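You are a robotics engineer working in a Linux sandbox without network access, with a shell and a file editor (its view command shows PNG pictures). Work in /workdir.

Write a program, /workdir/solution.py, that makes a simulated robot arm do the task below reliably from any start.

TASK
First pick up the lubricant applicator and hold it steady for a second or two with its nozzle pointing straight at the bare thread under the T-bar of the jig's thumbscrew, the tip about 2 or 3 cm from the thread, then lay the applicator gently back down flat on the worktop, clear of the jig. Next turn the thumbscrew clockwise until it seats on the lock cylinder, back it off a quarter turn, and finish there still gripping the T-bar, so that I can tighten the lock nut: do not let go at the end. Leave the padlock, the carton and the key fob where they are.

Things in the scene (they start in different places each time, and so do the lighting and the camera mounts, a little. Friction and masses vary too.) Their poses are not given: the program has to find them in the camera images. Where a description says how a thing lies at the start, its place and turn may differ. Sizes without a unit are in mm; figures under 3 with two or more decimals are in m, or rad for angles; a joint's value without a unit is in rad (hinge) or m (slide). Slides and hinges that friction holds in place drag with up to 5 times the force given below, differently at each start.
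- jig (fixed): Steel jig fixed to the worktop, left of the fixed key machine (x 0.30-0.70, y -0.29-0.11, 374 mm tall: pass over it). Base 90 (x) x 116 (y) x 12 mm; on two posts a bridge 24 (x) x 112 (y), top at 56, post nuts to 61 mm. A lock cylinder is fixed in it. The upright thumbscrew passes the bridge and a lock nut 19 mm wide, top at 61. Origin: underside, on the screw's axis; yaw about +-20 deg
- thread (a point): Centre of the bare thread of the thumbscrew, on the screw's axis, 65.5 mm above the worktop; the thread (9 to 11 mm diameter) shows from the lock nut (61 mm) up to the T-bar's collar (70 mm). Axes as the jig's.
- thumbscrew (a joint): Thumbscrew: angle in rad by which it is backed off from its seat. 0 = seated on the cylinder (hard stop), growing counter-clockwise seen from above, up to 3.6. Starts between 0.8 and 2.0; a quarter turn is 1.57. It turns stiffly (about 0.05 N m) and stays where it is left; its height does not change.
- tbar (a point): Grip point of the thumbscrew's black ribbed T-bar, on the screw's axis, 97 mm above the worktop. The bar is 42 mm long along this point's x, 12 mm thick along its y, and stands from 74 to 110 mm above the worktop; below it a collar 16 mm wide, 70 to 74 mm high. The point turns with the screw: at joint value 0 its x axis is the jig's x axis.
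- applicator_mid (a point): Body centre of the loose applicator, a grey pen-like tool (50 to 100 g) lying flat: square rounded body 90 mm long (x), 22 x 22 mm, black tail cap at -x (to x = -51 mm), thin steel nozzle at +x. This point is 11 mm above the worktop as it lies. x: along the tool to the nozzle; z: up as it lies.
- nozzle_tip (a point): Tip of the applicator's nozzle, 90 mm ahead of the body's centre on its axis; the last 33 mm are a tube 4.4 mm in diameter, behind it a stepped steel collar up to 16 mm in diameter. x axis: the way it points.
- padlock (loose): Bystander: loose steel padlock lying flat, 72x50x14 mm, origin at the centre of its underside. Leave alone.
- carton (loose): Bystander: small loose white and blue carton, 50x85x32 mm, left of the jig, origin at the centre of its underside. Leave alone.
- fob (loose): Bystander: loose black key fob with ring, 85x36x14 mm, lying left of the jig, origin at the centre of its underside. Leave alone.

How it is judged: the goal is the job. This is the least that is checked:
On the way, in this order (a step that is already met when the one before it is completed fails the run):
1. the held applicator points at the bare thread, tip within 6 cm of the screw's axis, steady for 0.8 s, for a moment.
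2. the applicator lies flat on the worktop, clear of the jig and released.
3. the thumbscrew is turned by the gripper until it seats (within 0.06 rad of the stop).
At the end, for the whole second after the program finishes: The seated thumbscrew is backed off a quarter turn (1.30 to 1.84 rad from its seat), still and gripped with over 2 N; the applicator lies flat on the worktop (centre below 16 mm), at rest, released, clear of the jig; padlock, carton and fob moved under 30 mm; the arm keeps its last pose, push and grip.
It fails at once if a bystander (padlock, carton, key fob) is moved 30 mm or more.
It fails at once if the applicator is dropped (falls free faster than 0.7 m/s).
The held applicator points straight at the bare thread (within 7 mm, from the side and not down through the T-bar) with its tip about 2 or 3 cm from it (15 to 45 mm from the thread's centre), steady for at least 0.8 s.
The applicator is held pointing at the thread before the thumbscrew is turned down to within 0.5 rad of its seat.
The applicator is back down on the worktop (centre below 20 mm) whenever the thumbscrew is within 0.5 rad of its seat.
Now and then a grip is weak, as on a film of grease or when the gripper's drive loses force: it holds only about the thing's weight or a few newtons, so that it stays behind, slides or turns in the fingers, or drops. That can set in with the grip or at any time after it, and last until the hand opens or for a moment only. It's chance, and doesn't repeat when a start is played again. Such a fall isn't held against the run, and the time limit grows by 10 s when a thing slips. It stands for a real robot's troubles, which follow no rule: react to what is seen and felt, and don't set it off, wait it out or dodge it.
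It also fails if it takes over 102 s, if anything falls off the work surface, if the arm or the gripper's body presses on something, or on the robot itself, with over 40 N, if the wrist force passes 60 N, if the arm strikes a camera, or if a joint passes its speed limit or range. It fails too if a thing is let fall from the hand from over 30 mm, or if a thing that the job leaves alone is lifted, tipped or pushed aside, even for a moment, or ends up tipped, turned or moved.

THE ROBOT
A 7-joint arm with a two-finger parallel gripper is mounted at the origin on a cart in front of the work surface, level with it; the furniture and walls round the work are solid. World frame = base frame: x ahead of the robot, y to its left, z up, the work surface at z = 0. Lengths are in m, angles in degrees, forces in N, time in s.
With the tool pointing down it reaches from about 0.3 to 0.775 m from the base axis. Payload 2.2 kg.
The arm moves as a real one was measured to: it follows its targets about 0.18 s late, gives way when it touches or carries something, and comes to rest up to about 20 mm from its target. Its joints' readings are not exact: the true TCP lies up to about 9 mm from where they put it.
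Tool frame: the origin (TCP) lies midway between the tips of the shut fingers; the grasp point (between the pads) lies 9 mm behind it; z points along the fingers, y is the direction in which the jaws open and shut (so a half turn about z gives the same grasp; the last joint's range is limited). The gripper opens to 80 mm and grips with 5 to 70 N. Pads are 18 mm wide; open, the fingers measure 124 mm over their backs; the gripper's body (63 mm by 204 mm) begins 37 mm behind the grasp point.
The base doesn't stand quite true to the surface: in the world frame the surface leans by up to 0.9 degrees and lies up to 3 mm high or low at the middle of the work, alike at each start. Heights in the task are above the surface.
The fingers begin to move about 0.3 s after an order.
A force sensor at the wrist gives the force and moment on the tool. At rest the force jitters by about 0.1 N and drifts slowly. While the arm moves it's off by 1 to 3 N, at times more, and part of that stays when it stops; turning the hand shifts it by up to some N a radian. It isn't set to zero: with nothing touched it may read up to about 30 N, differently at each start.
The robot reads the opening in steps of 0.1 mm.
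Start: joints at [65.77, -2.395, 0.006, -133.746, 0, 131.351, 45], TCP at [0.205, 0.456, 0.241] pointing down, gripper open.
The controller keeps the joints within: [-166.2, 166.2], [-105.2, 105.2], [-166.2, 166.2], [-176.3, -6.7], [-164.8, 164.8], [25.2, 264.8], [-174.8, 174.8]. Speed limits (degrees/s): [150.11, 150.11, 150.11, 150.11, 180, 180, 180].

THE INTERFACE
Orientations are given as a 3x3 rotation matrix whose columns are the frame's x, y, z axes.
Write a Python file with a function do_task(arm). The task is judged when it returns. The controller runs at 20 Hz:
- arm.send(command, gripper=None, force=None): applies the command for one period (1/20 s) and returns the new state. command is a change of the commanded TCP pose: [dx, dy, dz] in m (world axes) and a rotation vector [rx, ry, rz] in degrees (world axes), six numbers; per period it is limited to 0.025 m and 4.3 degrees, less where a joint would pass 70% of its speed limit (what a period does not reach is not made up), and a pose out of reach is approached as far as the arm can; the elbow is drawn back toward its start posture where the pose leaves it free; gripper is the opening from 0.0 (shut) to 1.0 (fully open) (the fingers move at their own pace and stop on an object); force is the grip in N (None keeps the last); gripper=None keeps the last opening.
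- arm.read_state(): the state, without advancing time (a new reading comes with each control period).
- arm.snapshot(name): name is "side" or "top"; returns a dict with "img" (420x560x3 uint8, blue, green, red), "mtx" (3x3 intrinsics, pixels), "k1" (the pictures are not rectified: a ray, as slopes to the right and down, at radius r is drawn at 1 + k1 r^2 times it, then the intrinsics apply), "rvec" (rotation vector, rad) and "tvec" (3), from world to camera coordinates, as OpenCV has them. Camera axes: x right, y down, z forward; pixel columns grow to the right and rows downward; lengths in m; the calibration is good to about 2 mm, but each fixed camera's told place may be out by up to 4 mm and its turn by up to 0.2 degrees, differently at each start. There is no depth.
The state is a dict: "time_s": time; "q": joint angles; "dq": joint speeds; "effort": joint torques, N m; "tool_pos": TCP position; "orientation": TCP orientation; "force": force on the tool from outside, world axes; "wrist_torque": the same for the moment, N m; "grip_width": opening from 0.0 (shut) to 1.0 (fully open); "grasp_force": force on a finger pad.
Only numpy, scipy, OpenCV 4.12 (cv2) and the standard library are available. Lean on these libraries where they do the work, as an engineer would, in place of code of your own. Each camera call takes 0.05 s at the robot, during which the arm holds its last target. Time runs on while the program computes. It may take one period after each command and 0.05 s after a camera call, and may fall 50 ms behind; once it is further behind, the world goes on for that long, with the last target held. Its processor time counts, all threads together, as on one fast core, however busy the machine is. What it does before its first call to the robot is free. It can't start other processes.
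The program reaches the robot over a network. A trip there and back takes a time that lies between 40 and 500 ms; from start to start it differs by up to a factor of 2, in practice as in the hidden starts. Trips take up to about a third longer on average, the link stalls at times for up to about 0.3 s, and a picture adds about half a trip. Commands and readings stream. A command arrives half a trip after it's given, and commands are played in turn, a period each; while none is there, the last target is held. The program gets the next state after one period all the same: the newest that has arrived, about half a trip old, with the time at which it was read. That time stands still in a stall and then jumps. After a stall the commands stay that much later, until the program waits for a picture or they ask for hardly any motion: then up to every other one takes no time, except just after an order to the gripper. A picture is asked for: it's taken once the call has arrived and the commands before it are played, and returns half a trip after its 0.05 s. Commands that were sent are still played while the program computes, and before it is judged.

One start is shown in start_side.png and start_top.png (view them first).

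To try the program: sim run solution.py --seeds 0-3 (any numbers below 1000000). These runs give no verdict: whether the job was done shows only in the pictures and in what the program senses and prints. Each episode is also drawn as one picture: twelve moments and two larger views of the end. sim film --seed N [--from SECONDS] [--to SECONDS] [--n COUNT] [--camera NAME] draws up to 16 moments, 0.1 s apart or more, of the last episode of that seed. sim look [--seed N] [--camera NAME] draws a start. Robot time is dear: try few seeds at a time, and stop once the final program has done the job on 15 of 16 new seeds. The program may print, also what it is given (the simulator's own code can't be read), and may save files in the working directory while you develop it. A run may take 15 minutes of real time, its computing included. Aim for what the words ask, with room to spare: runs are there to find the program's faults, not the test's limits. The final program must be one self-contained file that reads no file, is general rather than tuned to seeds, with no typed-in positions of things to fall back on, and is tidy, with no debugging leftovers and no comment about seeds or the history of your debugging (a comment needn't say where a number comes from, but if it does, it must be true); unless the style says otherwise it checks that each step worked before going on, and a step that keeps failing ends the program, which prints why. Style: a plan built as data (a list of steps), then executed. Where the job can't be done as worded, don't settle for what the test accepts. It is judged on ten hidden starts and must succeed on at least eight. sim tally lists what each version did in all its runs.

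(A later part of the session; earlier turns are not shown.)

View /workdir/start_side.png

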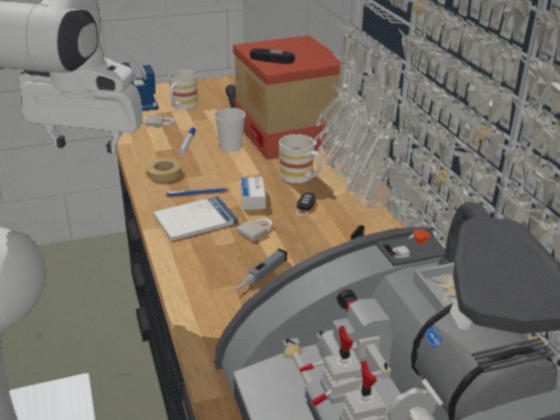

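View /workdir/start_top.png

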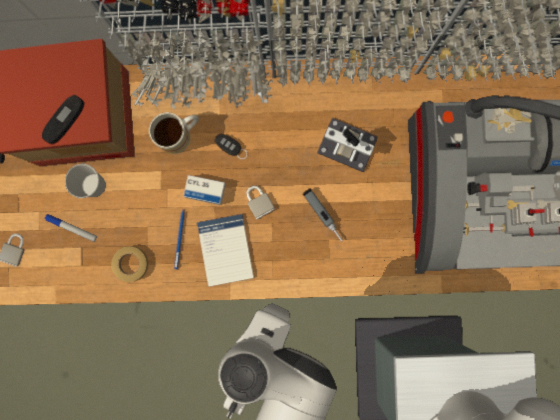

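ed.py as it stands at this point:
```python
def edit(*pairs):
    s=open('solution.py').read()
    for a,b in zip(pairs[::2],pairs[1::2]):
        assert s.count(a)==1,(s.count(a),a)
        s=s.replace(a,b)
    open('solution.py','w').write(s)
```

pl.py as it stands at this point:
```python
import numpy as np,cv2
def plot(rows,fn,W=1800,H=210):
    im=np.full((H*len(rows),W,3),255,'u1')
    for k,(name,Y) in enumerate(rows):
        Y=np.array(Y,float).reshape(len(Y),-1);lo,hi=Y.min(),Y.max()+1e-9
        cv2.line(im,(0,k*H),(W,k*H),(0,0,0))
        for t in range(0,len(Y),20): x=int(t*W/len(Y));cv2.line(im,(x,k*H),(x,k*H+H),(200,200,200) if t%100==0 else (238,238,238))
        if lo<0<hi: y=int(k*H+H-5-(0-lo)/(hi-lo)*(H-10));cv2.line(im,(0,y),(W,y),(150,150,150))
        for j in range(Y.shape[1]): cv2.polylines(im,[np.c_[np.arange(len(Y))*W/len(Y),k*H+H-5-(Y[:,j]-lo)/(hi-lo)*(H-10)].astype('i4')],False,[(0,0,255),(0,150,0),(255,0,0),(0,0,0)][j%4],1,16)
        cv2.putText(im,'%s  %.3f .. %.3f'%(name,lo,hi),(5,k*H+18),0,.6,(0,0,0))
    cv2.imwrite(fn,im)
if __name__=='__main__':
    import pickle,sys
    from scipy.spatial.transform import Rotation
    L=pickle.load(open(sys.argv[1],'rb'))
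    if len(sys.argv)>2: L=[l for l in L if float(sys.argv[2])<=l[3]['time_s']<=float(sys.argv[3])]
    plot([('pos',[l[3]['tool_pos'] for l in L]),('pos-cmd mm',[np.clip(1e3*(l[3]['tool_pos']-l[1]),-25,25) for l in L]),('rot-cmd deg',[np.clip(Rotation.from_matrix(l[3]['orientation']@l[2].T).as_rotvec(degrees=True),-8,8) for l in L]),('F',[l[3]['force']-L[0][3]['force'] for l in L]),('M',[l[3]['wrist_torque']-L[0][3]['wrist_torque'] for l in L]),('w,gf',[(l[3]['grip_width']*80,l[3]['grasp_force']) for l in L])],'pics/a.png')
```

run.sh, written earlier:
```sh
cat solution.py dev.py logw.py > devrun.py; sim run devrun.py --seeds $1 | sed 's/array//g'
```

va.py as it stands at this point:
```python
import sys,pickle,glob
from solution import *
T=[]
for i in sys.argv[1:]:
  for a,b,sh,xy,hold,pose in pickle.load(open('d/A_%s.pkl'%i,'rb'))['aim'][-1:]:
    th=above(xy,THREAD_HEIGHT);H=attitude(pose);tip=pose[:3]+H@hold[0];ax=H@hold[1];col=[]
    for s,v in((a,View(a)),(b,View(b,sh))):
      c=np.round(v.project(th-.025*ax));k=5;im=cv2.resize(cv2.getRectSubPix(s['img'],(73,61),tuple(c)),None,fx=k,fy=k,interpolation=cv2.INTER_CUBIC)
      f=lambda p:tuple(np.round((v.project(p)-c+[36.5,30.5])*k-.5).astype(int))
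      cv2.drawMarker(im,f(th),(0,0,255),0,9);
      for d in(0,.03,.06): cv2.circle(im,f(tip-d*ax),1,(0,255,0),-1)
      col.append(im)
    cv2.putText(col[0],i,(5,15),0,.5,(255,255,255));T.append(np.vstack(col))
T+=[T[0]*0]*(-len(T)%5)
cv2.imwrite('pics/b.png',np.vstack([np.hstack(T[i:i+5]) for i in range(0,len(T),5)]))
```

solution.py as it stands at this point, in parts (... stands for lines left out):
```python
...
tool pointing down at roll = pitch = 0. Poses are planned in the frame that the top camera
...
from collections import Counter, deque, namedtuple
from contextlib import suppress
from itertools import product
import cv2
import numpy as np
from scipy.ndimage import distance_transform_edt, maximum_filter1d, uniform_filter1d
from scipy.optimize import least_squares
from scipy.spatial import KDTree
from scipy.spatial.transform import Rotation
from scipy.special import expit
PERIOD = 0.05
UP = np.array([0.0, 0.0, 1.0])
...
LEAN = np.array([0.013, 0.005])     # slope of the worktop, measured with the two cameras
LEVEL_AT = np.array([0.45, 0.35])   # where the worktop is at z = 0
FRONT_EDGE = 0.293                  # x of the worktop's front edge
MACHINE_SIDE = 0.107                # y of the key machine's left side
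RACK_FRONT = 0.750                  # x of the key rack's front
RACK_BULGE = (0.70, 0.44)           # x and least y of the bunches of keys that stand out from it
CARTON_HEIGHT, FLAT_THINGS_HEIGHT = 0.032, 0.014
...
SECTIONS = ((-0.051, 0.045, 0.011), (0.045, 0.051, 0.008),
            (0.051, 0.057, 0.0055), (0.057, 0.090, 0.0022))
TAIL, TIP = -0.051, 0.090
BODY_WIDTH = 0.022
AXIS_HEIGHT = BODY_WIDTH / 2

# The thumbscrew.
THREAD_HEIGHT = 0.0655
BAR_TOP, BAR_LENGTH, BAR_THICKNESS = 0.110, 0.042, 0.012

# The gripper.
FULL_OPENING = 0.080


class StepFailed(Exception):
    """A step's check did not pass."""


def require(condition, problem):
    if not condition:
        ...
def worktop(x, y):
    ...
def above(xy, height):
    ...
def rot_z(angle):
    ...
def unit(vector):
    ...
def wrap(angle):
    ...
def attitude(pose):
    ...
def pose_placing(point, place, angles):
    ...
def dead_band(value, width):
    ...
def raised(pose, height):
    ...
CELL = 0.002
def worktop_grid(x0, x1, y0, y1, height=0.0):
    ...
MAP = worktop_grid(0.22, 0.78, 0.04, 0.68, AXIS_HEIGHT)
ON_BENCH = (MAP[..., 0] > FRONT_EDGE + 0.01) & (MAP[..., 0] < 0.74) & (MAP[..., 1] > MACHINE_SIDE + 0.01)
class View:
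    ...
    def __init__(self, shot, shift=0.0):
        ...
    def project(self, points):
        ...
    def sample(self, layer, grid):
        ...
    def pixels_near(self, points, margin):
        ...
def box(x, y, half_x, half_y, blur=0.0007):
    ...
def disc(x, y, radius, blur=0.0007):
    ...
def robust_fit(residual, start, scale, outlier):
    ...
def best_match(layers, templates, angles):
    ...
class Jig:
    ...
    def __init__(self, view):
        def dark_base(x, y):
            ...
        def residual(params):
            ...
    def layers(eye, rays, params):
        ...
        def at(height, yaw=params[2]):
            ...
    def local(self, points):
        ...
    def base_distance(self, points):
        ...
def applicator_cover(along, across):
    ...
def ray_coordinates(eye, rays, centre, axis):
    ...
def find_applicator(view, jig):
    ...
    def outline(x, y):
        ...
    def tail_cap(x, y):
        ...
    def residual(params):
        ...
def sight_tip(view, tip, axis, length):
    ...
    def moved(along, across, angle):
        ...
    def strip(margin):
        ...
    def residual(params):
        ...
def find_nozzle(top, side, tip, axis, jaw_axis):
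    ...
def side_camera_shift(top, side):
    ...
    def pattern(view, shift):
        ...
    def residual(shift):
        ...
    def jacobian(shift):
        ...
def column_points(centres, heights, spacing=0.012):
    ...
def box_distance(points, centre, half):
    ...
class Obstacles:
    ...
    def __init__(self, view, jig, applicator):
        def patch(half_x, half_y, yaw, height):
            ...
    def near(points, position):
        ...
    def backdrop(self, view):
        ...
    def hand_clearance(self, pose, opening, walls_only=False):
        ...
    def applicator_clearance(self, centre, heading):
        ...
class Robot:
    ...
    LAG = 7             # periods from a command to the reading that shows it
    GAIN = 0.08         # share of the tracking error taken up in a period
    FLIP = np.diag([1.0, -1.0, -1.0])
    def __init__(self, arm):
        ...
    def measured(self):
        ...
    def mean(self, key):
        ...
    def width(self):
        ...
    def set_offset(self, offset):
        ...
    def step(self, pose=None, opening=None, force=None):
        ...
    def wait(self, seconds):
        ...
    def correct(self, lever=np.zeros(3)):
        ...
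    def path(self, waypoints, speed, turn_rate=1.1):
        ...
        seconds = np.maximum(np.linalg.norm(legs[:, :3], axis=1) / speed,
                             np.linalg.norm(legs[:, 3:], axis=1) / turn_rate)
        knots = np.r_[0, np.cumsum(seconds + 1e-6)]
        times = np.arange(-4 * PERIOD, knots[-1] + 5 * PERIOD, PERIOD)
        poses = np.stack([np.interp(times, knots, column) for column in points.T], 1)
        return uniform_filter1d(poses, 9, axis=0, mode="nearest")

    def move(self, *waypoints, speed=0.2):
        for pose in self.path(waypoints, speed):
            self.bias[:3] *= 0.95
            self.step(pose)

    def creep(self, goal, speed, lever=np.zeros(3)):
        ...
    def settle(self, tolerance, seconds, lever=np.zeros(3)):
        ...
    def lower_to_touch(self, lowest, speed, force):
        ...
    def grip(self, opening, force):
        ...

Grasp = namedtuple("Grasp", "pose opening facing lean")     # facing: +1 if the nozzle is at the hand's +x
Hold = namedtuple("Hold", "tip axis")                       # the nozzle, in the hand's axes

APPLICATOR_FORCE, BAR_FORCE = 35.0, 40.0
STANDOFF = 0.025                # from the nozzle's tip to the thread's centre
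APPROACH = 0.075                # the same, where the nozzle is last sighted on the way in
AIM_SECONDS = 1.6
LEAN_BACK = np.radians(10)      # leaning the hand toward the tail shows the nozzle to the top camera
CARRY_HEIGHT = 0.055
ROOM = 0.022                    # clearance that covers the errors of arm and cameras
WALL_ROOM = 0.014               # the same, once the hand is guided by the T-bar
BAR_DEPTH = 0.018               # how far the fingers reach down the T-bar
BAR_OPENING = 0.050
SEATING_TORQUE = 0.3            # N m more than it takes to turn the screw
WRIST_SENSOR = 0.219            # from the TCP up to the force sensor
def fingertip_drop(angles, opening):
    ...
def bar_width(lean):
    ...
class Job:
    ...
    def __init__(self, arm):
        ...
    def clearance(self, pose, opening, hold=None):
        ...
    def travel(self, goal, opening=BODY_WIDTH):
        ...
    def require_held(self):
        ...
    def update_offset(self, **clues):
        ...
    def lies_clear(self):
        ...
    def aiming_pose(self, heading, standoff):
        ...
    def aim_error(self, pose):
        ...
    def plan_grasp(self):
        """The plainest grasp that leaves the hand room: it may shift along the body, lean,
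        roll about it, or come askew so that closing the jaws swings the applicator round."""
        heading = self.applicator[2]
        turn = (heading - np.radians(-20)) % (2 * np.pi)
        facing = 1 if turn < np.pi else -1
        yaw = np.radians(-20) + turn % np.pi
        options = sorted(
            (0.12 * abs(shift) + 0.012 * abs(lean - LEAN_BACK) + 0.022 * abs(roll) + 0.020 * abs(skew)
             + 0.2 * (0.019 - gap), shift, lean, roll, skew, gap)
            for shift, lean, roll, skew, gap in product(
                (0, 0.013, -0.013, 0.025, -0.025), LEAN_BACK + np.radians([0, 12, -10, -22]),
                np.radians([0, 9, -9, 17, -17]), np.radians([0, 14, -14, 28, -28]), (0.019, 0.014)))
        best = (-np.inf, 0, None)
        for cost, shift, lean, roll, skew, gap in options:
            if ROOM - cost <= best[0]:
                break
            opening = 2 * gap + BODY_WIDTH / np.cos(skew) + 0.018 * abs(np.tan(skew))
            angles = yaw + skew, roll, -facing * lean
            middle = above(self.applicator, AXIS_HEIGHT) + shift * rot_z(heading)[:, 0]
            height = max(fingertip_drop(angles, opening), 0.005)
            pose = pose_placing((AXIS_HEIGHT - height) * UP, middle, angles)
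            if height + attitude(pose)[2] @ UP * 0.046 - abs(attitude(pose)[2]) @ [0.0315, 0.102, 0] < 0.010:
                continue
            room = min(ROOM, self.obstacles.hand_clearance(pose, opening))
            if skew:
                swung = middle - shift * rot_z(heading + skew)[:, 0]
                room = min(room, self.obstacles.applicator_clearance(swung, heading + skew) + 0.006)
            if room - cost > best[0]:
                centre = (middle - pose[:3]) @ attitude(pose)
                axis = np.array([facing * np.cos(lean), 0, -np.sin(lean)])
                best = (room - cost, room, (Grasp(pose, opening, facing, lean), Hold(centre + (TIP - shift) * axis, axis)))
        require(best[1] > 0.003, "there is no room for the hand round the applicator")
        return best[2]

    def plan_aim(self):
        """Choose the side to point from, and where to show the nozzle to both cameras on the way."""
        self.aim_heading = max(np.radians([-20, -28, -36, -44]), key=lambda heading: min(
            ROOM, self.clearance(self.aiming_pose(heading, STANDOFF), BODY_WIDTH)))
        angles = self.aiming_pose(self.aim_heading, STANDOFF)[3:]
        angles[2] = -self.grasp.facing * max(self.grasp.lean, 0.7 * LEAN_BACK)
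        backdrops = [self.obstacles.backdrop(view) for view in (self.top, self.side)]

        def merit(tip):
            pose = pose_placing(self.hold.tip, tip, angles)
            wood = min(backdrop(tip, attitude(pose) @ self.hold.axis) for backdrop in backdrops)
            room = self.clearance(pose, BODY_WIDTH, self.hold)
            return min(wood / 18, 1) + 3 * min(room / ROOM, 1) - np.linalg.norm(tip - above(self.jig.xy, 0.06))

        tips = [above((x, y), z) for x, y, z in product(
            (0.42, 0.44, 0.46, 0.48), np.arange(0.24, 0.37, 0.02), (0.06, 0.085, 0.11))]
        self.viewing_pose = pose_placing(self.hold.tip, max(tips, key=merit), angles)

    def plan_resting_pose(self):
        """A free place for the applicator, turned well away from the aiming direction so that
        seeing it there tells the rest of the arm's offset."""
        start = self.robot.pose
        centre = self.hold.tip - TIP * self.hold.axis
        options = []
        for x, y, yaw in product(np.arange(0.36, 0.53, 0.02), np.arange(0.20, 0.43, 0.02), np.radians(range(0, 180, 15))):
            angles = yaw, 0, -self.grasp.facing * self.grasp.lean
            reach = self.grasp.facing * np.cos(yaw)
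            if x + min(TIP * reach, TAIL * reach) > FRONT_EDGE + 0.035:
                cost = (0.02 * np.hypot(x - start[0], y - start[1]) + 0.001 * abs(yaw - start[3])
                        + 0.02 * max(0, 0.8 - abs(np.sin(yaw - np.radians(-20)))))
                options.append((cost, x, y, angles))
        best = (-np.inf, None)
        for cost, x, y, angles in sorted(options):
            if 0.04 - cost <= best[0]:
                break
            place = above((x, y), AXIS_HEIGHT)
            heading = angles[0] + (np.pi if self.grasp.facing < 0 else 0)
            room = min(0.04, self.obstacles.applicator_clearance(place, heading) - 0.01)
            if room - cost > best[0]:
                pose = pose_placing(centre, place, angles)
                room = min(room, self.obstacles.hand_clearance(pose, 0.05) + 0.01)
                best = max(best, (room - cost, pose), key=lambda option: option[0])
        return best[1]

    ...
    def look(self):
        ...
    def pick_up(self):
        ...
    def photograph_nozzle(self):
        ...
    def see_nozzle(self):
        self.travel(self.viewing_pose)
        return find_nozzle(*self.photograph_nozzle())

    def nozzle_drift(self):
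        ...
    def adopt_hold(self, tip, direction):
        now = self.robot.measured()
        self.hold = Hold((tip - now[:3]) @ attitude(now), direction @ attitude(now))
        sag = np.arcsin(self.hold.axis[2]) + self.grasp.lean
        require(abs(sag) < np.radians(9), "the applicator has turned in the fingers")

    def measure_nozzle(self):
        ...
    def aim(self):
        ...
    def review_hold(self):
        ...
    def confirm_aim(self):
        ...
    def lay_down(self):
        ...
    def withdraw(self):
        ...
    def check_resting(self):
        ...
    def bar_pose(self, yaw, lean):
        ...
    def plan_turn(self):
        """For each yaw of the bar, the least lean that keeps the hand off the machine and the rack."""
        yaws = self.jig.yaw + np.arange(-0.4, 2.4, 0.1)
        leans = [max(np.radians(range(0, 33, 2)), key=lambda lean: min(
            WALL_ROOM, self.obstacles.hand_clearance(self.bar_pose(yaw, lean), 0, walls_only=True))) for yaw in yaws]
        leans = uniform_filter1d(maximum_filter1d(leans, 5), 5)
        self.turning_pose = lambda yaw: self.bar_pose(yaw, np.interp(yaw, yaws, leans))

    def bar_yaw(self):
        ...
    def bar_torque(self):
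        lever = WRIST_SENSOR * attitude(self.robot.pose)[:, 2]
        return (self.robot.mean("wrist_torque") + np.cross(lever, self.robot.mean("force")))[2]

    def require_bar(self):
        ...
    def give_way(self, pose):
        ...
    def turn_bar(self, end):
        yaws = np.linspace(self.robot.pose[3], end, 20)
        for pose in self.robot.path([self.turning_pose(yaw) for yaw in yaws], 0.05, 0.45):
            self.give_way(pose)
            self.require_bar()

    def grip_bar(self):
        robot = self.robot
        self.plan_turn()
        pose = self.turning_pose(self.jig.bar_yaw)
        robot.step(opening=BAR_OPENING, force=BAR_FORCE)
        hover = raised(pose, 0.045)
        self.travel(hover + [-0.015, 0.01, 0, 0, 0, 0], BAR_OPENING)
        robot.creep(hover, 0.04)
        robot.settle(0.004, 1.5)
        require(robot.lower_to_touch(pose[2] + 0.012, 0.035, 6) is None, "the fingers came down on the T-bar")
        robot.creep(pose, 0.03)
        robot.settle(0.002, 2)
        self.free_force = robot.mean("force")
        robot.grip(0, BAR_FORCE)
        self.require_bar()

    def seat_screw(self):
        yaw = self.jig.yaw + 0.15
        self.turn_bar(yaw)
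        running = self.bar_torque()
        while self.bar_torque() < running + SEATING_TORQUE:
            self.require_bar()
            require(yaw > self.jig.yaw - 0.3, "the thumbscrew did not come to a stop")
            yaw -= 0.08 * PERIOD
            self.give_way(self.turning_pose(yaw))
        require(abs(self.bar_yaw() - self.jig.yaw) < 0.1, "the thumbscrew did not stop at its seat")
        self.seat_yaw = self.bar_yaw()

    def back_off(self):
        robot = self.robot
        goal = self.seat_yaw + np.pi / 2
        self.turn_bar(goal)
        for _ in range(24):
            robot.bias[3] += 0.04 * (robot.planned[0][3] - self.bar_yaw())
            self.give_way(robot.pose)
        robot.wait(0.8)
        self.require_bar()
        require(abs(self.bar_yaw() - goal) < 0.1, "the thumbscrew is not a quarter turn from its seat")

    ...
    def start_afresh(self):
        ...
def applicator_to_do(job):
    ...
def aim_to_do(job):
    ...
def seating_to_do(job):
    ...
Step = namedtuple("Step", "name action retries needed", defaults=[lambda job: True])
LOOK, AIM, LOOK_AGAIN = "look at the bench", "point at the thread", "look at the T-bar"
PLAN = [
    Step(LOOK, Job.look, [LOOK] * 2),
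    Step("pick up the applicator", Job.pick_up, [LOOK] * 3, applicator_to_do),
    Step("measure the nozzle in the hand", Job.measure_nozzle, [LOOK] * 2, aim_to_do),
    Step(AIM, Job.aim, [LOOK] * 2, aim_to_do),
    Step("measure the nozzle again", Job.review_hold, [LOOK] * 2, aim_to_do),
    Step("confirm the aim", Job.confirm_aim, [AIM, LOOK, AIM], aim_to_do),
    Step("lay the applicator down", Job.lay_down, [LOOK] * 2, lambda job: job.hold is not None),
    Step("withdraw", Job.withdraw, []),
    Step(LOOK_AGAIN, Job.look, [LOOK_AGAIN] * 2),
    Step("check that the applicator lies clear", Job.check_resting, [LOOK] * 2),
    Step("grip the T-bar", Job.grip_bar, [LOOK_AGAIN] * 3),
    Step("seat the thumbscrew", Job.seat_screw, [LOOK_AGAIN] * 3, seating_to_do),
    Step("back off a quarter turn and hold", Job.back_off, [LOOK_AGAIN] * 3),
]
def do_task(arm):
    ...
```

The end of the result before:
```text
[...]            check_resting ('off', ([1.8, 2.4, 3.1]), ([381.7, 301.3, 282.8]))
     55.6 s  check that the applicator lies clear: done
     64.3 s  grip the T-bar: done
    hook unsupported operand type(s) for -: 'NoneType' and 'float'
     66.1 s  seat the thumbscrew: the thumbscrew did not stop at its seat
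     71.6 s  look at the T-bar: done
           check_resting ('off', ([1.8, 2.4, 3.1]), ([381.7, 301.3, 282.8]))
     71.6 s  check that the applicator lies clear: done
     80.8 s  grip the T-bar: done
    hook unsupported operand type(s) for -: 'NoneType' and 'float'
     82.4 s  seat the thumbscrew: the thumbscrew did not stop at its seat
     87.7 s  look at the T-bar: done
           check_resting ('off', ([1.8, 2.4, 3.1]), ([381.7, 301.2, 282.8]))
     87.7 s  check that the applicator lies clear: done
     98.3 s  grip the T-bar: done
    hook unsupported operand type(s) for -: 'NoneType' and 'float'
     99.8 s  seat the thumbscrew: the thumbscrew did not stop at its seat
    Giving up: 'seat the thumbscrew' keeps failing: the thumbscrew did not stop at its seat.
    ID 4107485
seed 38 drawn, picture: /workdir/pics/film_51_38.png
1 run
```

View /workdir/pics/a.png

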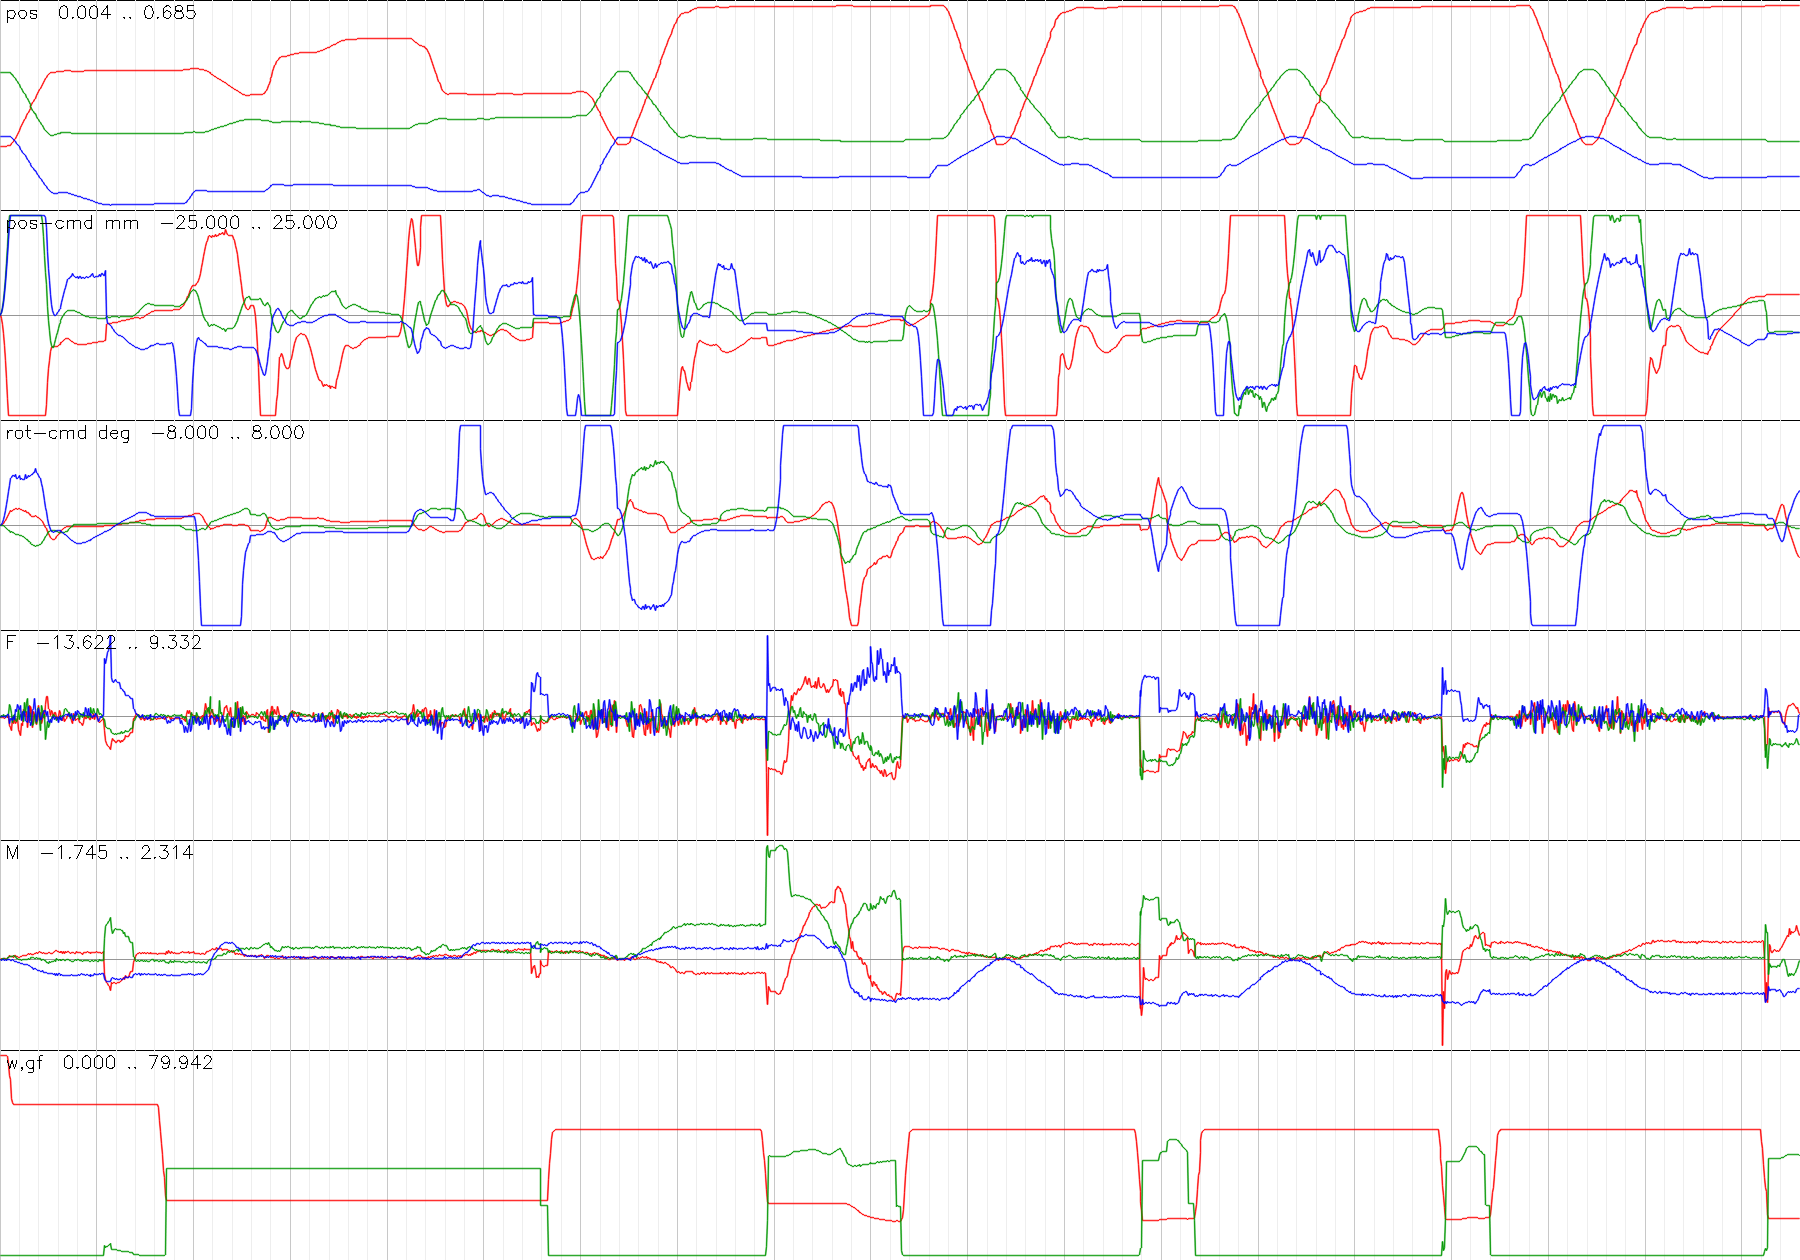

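```bash
cd /workdir; set -e; python3 - <<'E'
from ed import edit
edit('''np.cross(lever, self.robot.mean("force")))[2]''','''np.cross(lever, self.robot.mean("force") - self.free_force))[2]''',
'''        leans = uniform_filter1d(maximum_filter1d(leans, 5), 5)
''','''        leans = uniform_filter1d(maximum_filter1d(leans, 5), 5)
        leans[:7] = leans[:7].max()     # a change of lean would mask the feel of the seat
''',
'''        while self.bar_torque() < running + SEATING_TORQUE:
            self.require_bar()
''','''        while True:
            rise, short = self.bar_torque() - running, self.bar_yaw() - self.jig.yaw
            if rise > SEATING_TORQUE * (1 if short < 0.03 else 2):
                break
            self.require_bar()
''',
"abs(self.bar_yaw() - self.jig.yaw) < 0.1,","abs(short) < 0.12,")
E
sh run.sh 38; python3 pl.py d/L_4107485.pkl 40 100; cat > ve.py <<'E'
import sys,pickle,numpy as np
from pl import plot
E=[np.array(pickle.load(open('d/A_%s.pkl'%i,'rb'))['err'])*1e3 for i in sys.argv[1:]]
plot([(i,np.clip(e[:,:3],-5,5)) for i,e in zip(sys.argv[1:],E)],'pics/c.png',W=1200,H=160)
E
```

View /workdir/pics/a.png

```text
seed 38: ran (60.33 s, 0.87 s of it while the program computed)
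  peaks (forces smoothed over 0.04 s; joint_speed as a share of its limit): {'wrist_N': 12.29, 'joint_speed': 0.28}
  printed:
      0.0 s  look at the bench: done
           pick_up (([460.8, 246.9,   4.7]), ([39.8,  0. , 10. ]), 'w', 21.8, 'off', ([0. , 0. , 3.1]), 'tip', ([-88.6,  -0. ,  -9.7]))
     10.7 s  pick up the applicator: done
           adopt_hold ('tip', ([-86.8,   0.1, -13. ]), 'sag -4.0', 'off', ([2.5, 2.3, 3.1]))
     14.3 s  measure the nozzle in the hand: done
           drift [ 0.3  1.  -0.1] moved [146.   -9.5  16.9]
           aim [ 0.6 22.8]
     24.1 s  point at the thread: done
           adopt_hold ('tip', ([-87.3,   0.2, -13.2]), 'sag -3.5', 'off', ([2.5, 2.3, 3.1]))
     26.6 s  measure the nozzle again: done
           confirm_aim [ 0.7 22.3]
     26.6 s  confirm the aim: done
     32.0 s  lay the applicator down: done
     35.0 s  withdraw: done
     35.0 s  look at the T-bar: done
           check_resting ('off', ([1.9, 2.5, 3.1]), ([381.6, 301. , 282.8]))
     35.0 s  check that the applicator lies clear: done
     44.1 s  grip the T-bar: done
           seat_screw ('seat-jig -2.7', ([675.1, 225.3]), 'F', ([ 1. , -3.7,  0.5]), 'at', ([ 3.3, -9.1]))
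     52.3 s  seat the thumbscrew: done
           back_off ('turn 88.2', 'F', ([ 1. ,  1.3, -1.3]), 18.7, 44)
     58.7 s  back off a quarter turn and hold: done
    ID 4107485
seed 38 drawn, picture: /workdir/pics/film_52_38.png
1 run
```

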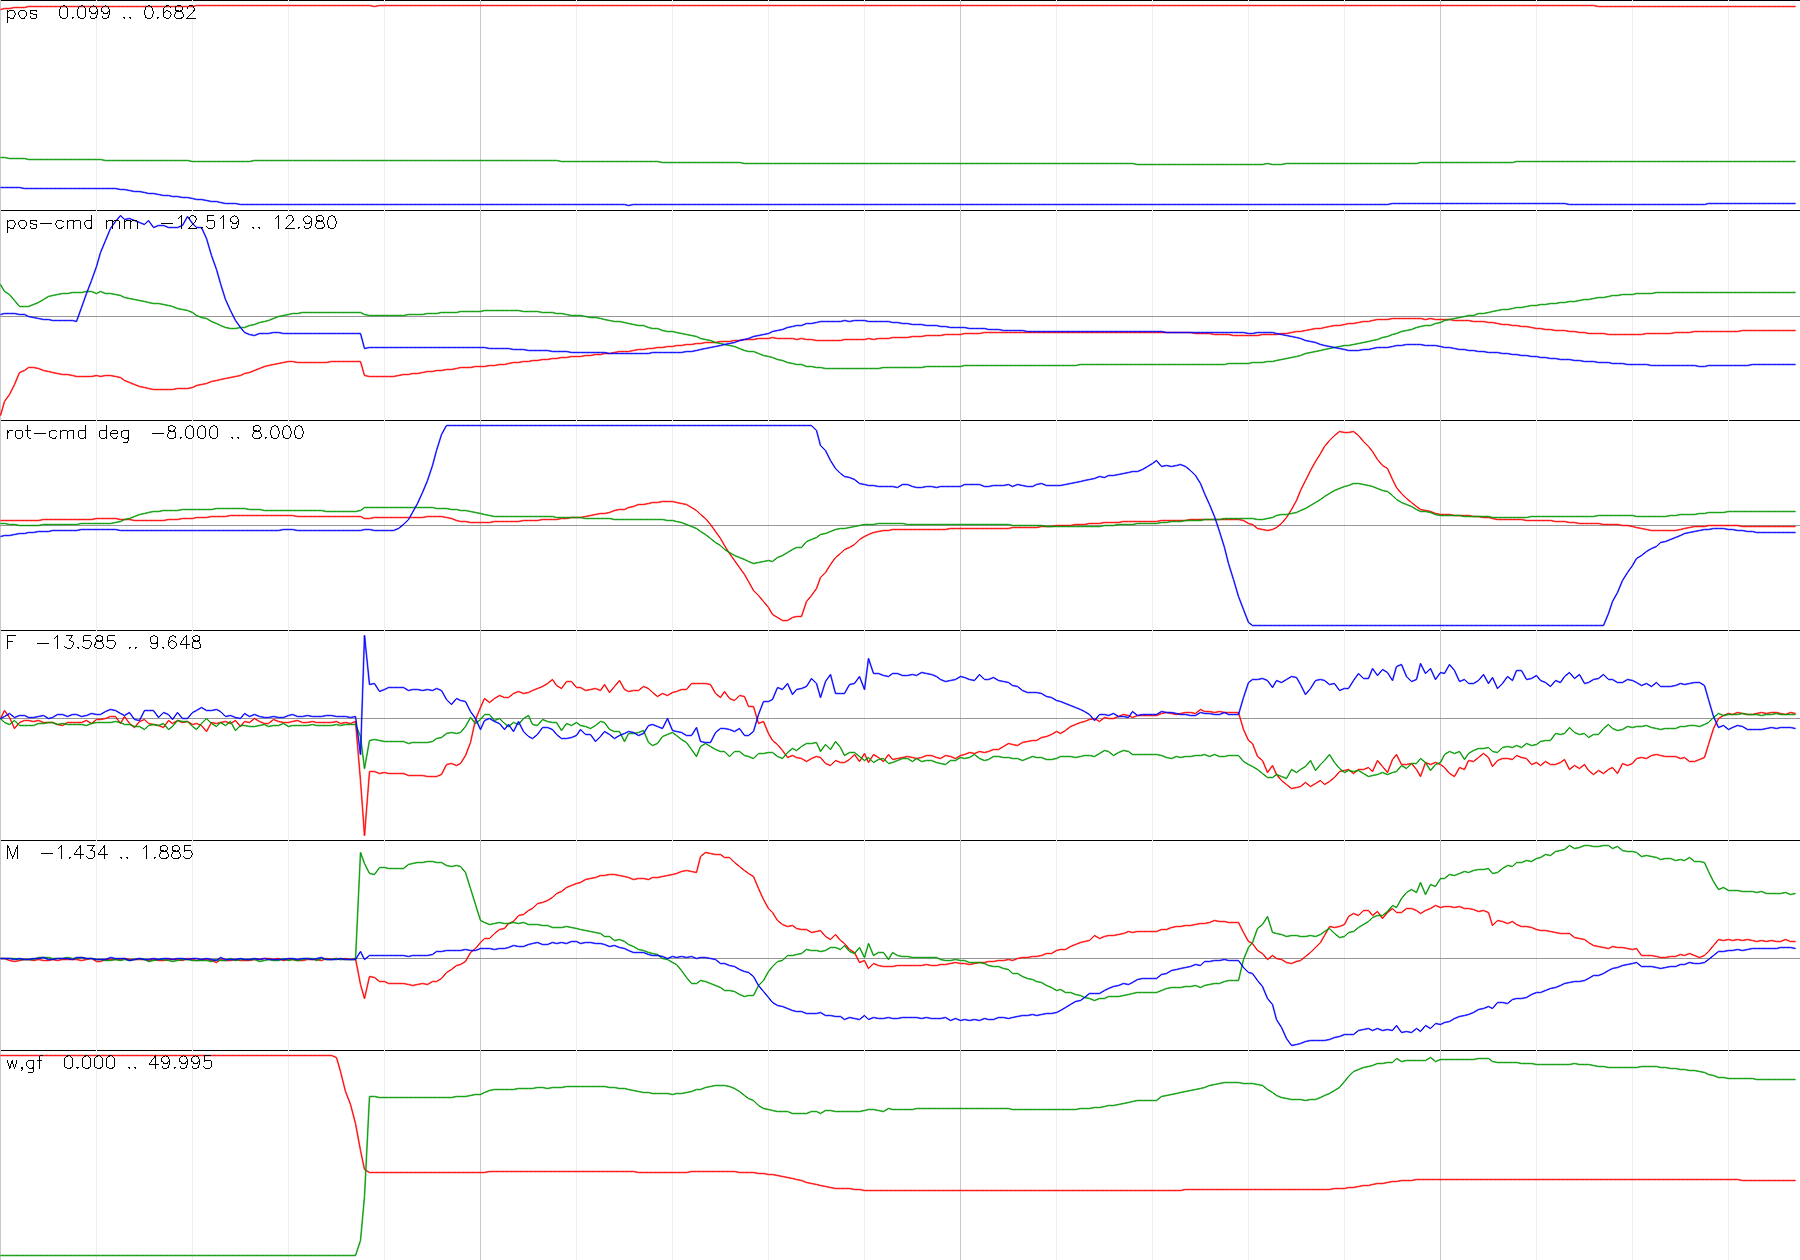

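```bash
cd /workdir; cat solution.py dev.py logw.py > devrun.py; for s in 34 33 36 40; do sim run devrun.py --seeds $s > o_$s.txt 2>&1 & done; wait; cat o_34.txt o_33.txt o_36.txt o_40.txt | sed 's/array//g' | grep -v ": done"; python3 va.py 4085473 4195650 4160214 4020213 4107485; python3 ve.py 4085473 4195650 4160214 4020213 4107485
```

View /workdir/pics/b.png

View /workdir/pics/c.png

```text
seed 34: ran (58.1 s, 0.92 s of it while the program computed)
  peaks (forces smoothed over 0.04 s; joint_speed as a share of its limit): {'wrist_N': 9.88, 'joint_speed': 0.47}
  printed:
           pick_up (([533.4, 287.2,   5.8]), ([ 20.5,   0. , -10. ]), 'w', 21.8, 'off', ([0. , 0. , 4.1]), 'tip', ([ 88.6,   0. , -10.3]))
           adopt_hold ('tip', ([91.5, -1.3, -8.5]), 'sag -0.9', 'off', ([7.3, 7.5, 4.1]))
           drift [-0.2 -0.5 -0. ] moved [ 97.  -17.  -18.5]
           aim [ 0.7 24.5]
           adopt_hold ('tip', ([92.3, -2.3, -8.1]), 'sag -0.7', 'off', ([7.3, 7.5, 4.1]))
           confirm_aim [ 0.8 23.7]
           check_resting ('off', ([8.7, 7. , 4.1]), ([402.1, 283.7,  43.7]))
           seat_screw ('seat-jig -4.4', ([649.4, 195.3]), 'F', ([ 2.6, -2.6, -1.5]), 'at', ([ 3.9, -7.3]))
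           back_off ('turn 85.3', 'F', ([-3.3, -0.5,  3.7]), 15.5, 36)
    ID 4085473
seed 34 drawn, picture: /workdir/pics/film_53_34.png
1 run
seed 33: ran (65.19 s, 1.12 s of it while the program computed)
  peaks (forces smoothed over 0.04 s; joint_speed as a share of its limit): {'wrist_N': 12.54, 'joint_speed': 0.35}
  printed:
           pick_up (([466.1, 195. ,  14.3]), ([153.8,  17. ,  22. ]), 'w', 21.4, 'off', ([0. , 0. , 2.3]), 'tip', ([-106.6,   -0. ,  -49.6]))
           adopt_hold ('tip', ([-106.3,    0.5,  -47.4]), 'sag -1.1', 'off', ([2.7, 7. , 2.3]))
           drift [0. 0. 0.] moved [ 58.5 130.2   7.2]
           aim [ 1.7 24.7]
           adopt_hold ('tip', ([-107. ,    0.7,  -47.5]), 'sag -1.1', 'off', ([2.7, 7. , 2.3]))
           confirm_aim [ 1.7 24.1]
           check_resting ('off', ([3.5, 6.7, 2.3]), ([361.2, 305.8, 283.5]))
           seat_screw ('seat-jig 1.0', ([567.7, 384.5]), 'F', ([-0.1, -5.1,  1.6]), 'at', ([  8.8, -12.5]))
           back_off ('turn 92.4', 'F', ([-0. ,  3.3,  1.1]), 11.7, 40)
    ID 4195650
seed 33 drawn, picture: /workdir/pics/film_56_33.png
1 run
seed 36: ran (59.9 s, 1.18 s of it while the program computed)
  peaks (forces smoothed over 0.04 s; joint_speed as a share of its limit): {'wrist_N': 16.25, 'joint_speed': 0.4}
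  printed:
           pick_up (([391.9, 305.7,  12.2]), ([ 89.6, -17. ,  10. ]), 'w', 22.4, 'off', ([0., 0., 2.]), 'tip', ([-88.6,  -0. , -20.9]))
           adopt_hold ('tip', ([-78.9,   0.6, -20.6]), 'sag -2.8', 'off', ([ 7.4, 11.2,  2. ]))
           drift [ 0.1  0.4 -0. ] moved [22.8 19.8 11.6]
           aim [ 0.3 22.3]
           adopt_hold ('tip', ([-78.9,   0.3, -21. ]), 'sag -2.9', 'off', ([ 7.4, 11.2,  2. ]))
           confirm_aim [ 0.4 22.3]
           check_resting ('off', ([ 8.1, 10.9,  2. ]), ([357.5, 362.4, 282.7]))
           seat_screw ('seat-jig 1.6', ([503.9, 316.9]), 'F', ([-1.1, -4.9,  2.7]), 'at', ([  8. , -11.4]))
           back_off ('turn 92.6', 'F', ([-2.6,  1.4,  3.1]), 11.9, 40)
    ID 4160214
seed 36 drawn, picture: /workdir/pics/film_55_36.png
1 run
seed 40: ran (59.63 s, 0.98 s of it while the program computed)
  peaks (forces smoothed over 0.04 s; joint_speed as a share of its limit): {'wrist_N': 8.45, 'joint_speed': 0.32}
  printed:
           pick_up (([478.1, 379.4,   5.8]), ([3.8, 0. , 0. ]), 'w', 22.4, 'off', ([0. , 0. , 5.1]), 'tip', ([-65. ,   0. ,   5.1]))
           adopt_hold ('tip', ([-56.1,   0.3,   4.2]), 'sag 1.0', 'off', ([10.1,  4.5,  5.1]))
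           drift [0. 0. 0.] moved [ 18.6 -30.9  13.8]
           aim [ 1.1 23. ]
           adopt_hold ('tip', ([-56.5,   0.4,   3.7]), 'sag 1.0', 'off', ([10.1,  4.5,  5.1]))
           confirm_aim [ 1.6 22.6]
           check_resting ('off', ([9.3, 4.4, 5.1]), ([383.9, 338.8, 285.2]))
           seat_screw ('seat-jig 1.6', ([541.6, 245.8]), 'F', ([-1. , -1.9,  1.1]), 'at', ([ 3.9, -1.7]))
           back_off ('turn 92.8', 'F', ([-3. ,  0.2,  2.1]), 11.9, 41)
    ID 4020213
seed 40 drawn, picture: /workdir/pics/film_54_40.png
1 run
```

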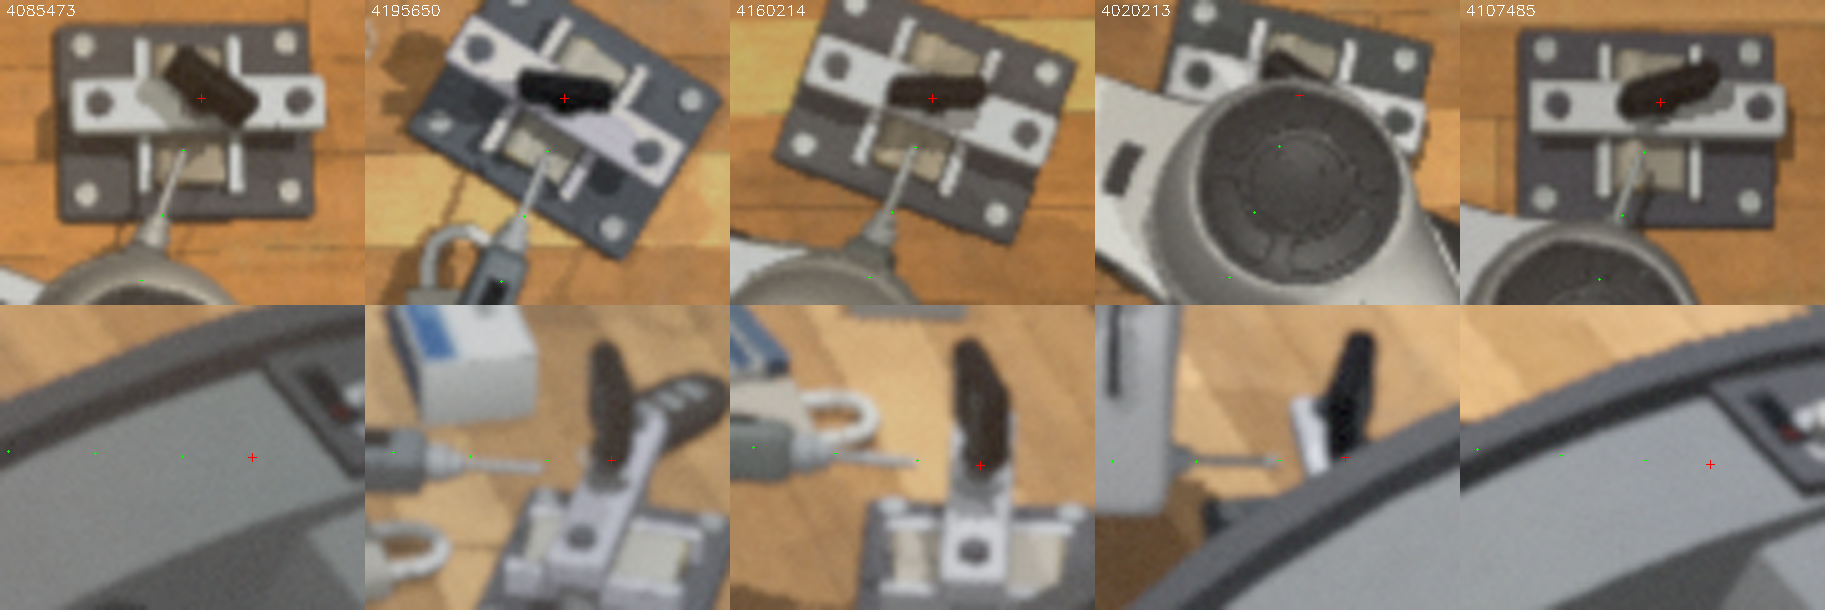

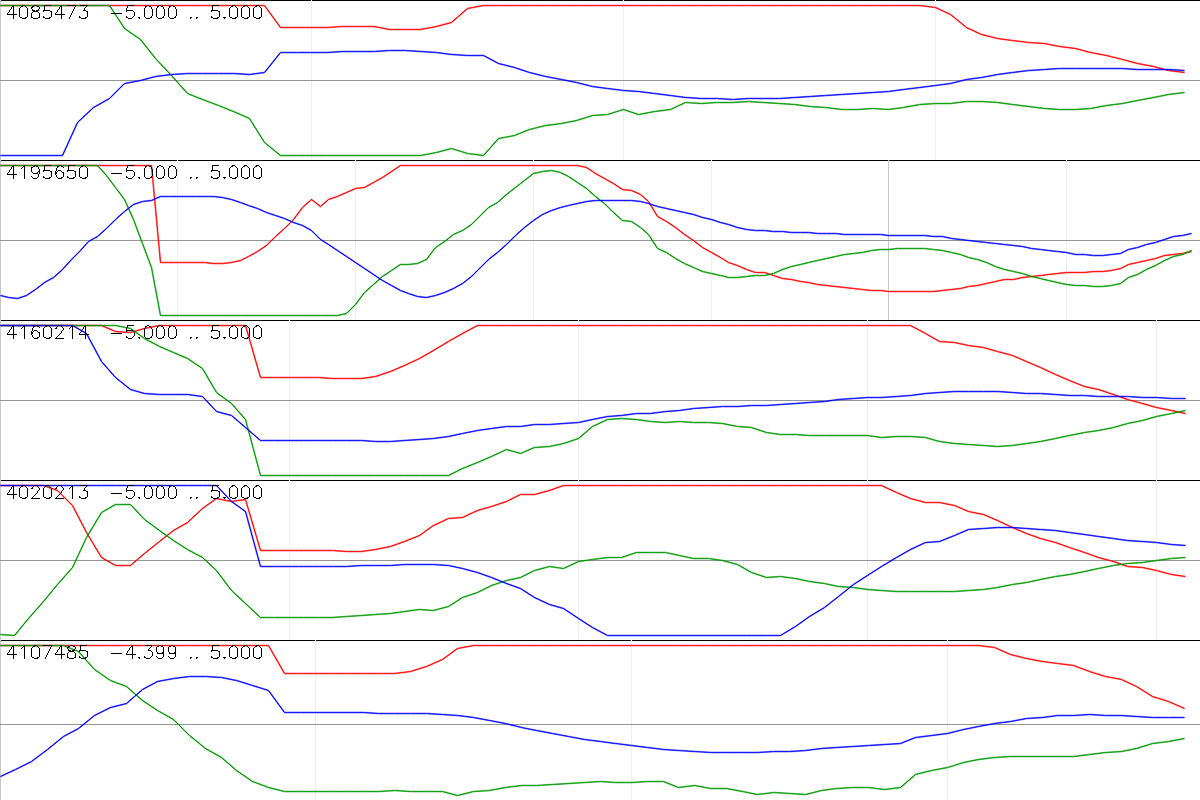

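```bash
cd /workdir; python3 - <<'E' || exit 1
from ed import edit
edit('''        self.travel(self.viewing_pose)
        return find_nozzle(*self.photograph_nozzle())
''','''        """Go to the viewing pose and find the nozzle, which may have swung about the jaws' axis."""
        self.travel(self.viewing_pose)
        top, side, tip, axis, jaw_axis = self.photograph_nozzle()
        pads = self.robot.measured()[:3] + PAD_DEPTH * attitude(self.robot.measured())[:, 2]
        for angle in np.radians([0, 12, -12, 24, -24]):
            swing = Rotation.from_rotvec(angle * jaw_axis)
            with suppress(StepFailed):
                return find_nozzle(top, side, pads + swing.apply(tip - pads), swing.apply(axis), jaw_axis)
        raise StepFailed("the nozzle is not where the hand should hold it")
''',
'''FULL_OPENING = 0.080
''','''FULL_OPENING = 0.080
PAD_DEPTH = 0.009                   # from the TCP back to the middle of the pads
''',
'''        sag = np.arcsin(self.hold.axis[2]) + self.grasp.lean
        require(abs(sag) < np.radians(9), "the applicator has turned in the fingers")
''','''        lean = -np.arcsin(self.hold.axis[2])
        if abs(lean - self.grasp.lean) > np.radians(6):
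            self.grasp = self.grasp._replace(lean=np.clip(lean, *LEAN_RANGE))
        require(LEAN_RANGE[0] < lean < LEAN_RANGE[1], "the applicator has turned in the fingers")
''',
'''CARRY_HEIGHT =''','''LEAN_RANGE = np.radians([-19, 32])      # leans with which the hand can hold the applicator level
CARRY_HEIGHT =''',
'''    def plan_resting_pose(self):
        """A free place for the applicator, turned well away from the aiming direction so that
        seeing it there tells the rest of the arm's offset."""
''','''    def plan_resting_pose(self):
        """A free place for the applicator nearby. Once the aiming is done, it is turned well away
        from that direction, so that seeing it there tells the rest of the arm's offset."""
''',
'''                        + 0.02 * max(0, 0.8 - abs(np.sin(yaw - np.radians(-20)))))''',
'''                        + 0.02 * self.aimed * max(0, 0.8 - abs(np.sin(yaw - AIM_HEADINGS[0]))))''',
"np.radians(range(0, 180, 15))","np.radians(range(-15, 180, 15))",
"max(np.radians([-20, -28, -36, -44]), key","max(AIM_HEADINGS, key",
"(heading - np.radians(-20)) %","(heading - AIM_HEADINGS[0]) %",
"yaw = np.radians(-20) + turn","yaw = AIM_HEADINGS[0] + turn",
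"AIM_SECONDS = 1.6\n","AIM_SECONDS = 1.6\nAIM_HEADINGS = np.radians([-20, -28, -36, -44])     # the first lies square to the side camera\n",
"def move(self, *waypoints, speed=0.2)","def move(self, *waypoints, speed=0.24)",
"0.05, 0.45)","0.05, 0.55)",
'''        yaw = self.jig.yaw + 0.15
''','''        yaw = self.jig.yaw + 0.14
        if self.bar_yaw() < yaw + 0.1:      # the running torque must be felt while turning clockwise
            self.turn_bar(yaw + 0.2)
''',
"yaw -= 0.08 * PERIOD","yaw -= 0.09 * PERIOD",
"robot.settle(0.004, 1.5)\n        require(robot.lower","robot.settle(0.005, 1.0)\n        require(robot.lower",
"robot.settle(0.002, 2)","robot.settle(0.003, 1.5)",
"for _ in range(24):","for _ in range(20):","robot.wait(0.8)","robot.wait(0.6)")
E
cat > fault.py <<'E'

# development only: a let-go or loosened grip at a chosen moment
_st=Robot.step;_F={'n':0,'left':None}
def _step(s,pose=None,opening=None,force=None):
    f=sys._getframe(1);names=[]
    while f: names.append(f.f_code.co_name);f=f.f_back
    if WHERE in names:
        _F['n']+=1
        if _F['n']==AT: opening,force=FAULT;print('   FAULT',s.state['time_s']);_F['left']=DUR
    if _F['left'] is not None:
        _F['left']-=1
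        if _F['left']==0: opening,force=0,35
    _st(s,pose,opening,force)
Robot.step=_step
E
mk(){ (cat solution.py dev.py; echo "WHERE,AT,FAULT,DUR=$2"; cat fault.py logw.py) > $1; }
mk f1.py "'aim',105,(.03,5),10"; mk f2.py "'turn_bar',25,(.03,5),9999"
sim run f1.py --seeds 18 > o1.txt 2>&1 & sim run f2.py --seeds 14 > o2.txt 2>&1 & wait; cat o1.txt o2.txt | sed 's/array//g'
```

```text
seed 18: ran (76.13 s, 1.05 s of it while the program computed)
  peaks (forces smoothed over 0.04 s; joint_speed as a share of its limit): {'wrist_N': 14.16, 'joint_speed': 0.44}
  printed:
      0.0 s  look at the bench: done
           pick_up (([452.8, 339.2,   5.1]), ([145.3,   0. ,  10. ]), 'w', 22.0, 'off', ([0. , 0. , 4.3]), 'tip', ([-88.6,  -0. ,  -9.6]))
      9.7 s  pick up the applicator: done
           adopt_hold ('tip', ([-87.1,  -0. ,  -8.4]), 'sag -0.2', 'off', ([0.1, 0. , 4.3]))
     11.6 s  measure the nozzle in the hand: done
           drift [-0.1 -0.2  0. ] moved [43.  61.3  6.5]
       FAULT 17.4417
           aim [ 1.2 24.2]
     20.9 s  point at the thread: the applicator is not in the fingers
     25.3 s  look at the bench: done
           pick_up (([477.5, 346. ,   5.4]), ([153.2,   0. ,  10. ]), 'w', 21.9, 'off', ([0.1, 0. , 4.5]), 'tip', ([-88.6,  -0. , -10. ]))
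     35.8 s  pick up the applicator: done
           adopt_hold ('tip', ([-87. ,   0. ,  -5.1]), 'sag 0.9', 'off', ([0.2, 0.5, 4.5]))
     37.9 s  measure the nozzle in the hand: done
           drift [-0.2 -0.6  0. ] moved [43.7 61.1  1.4]
           aim [ 0.8 25.7]
     46.6 s  point at the thread: done
           adopt_hold ('tip', ([-87.6,  -0.2,  -5.1]), 'sag 1.0', 'off', ([0.2, 0.5, 4.5]))
     48.6 s  measure the nozzle again: done
           confirm_aim [ 0.9 25.1]
     48.6 s  confirm the aim: done
     54.1 s  lay the applicator down: done
     56.8 s  withdraw: done
     56.8 s  look at the T-bar: done
           check_resting ('off', ([ 2.6, -0.4,  4.5]), ([398.9, 317.8, 282.6]))
     56.8 s  check that the applicator lies clear: done
     64.9 s  grip the T-bar: done
           seat_screw ('seat-jig 0.4', ([591.9, 316.2]), 'F', ([-4.9, -5.8,  3.6]), 'at', ([ 6.4, -6.4]))
     69.4 s  seat the thumbscrew: done
           back_off ('turn 91.6', 'F', ([-5. , -0.9,  2.7]), 12.0, 41)
     74.5 s  back off a quarter turn and hold: done
    ID 4206149
seed 18 drawn, picture: /workdir/pics/film_58_18.png
1 run
seed 14: ran (66.97 s, 1.12 s of it while the program computed)
  peaks (forces smoothed over 0.04 s; joint_speed as a share of its limit): {'wrist_N': 9.57, 'joint_speed': 0.3}
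  printed:
      0.0 s  look at the bench: done
           pick_up (([490.4, 361.7,   5.7]), ([113.6,   0. ,  10. ]), 'w', 21.9, 'off', ([0. , 0. , 5.2]), 'tip', ([-88.6,   0. ,  -9.7]))
     10.2 s  pick up the applicator: done
           adopt_hold ('tip', ([-87.1,   0.3,  -8.7]), 'sag -1.0', 'off', ([1.2, 3.3, 5.2]))
     12.6 s  measure the nozzle in the hand: done
           drift [ 0.5  1.5 -1.8] moved [105.4  32.3   8.3]
           aim [ 0.1 22.9]
     22.2 s  point at the thread: done
           adopt_hold ('tip', ([-86.9,  -0.4,  -9.3]), 'sag -1.7', 'off', ([1.2, 3.3, 5.2]))
     24.3 s  measure the nozzle again: done
           confirm_aim [ 1.3 22.9]
     24.3 s  confirm the aim: done
     30.1 s  lay the applicator down: done
     32.8 s  withdraw: done
     32.8 s  look at the T-bar: done
           check_resting ('off', ([5. , 1.8, 5.2]), ([398. , 318.5, 283.1]))
     32.8 s  check that the applicator lies clear: done
     41.4 s  grip the T-bar: done
       FAULT 42.5917
    hook unsupported operand type(s) for -: 'NoneType' and 'float'
     43.0 s  seat the thumbscrew: the grip on the T-bar is weak
     47.5 s  look at the T-bar: done
           check_resting ('off', ([5. , 1.8, 5.2]), ([398. , 318.6, 283.1]))
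     47.5 s  check that the applicator lies clear: done
     55.5 s  grip the T-bar: done
           seat_screw ('seat-jig 0.7', ([654., 287.]), 'F', ([-1.9, -5.8,  5.7]), 'at', ([  8.2, -10.3]))
     60.2 s  seat the thumbscrew: done
           back_off ('turn 90.3', 'F', ([-2.7,  0.1,  1.8]), 14.3, 45)
     65.5 s  back off a quarter turn and hold: done
    ID 4188421
seed 14 drawn, picture: /workdir/pics/film_57_14.png
1 run
```

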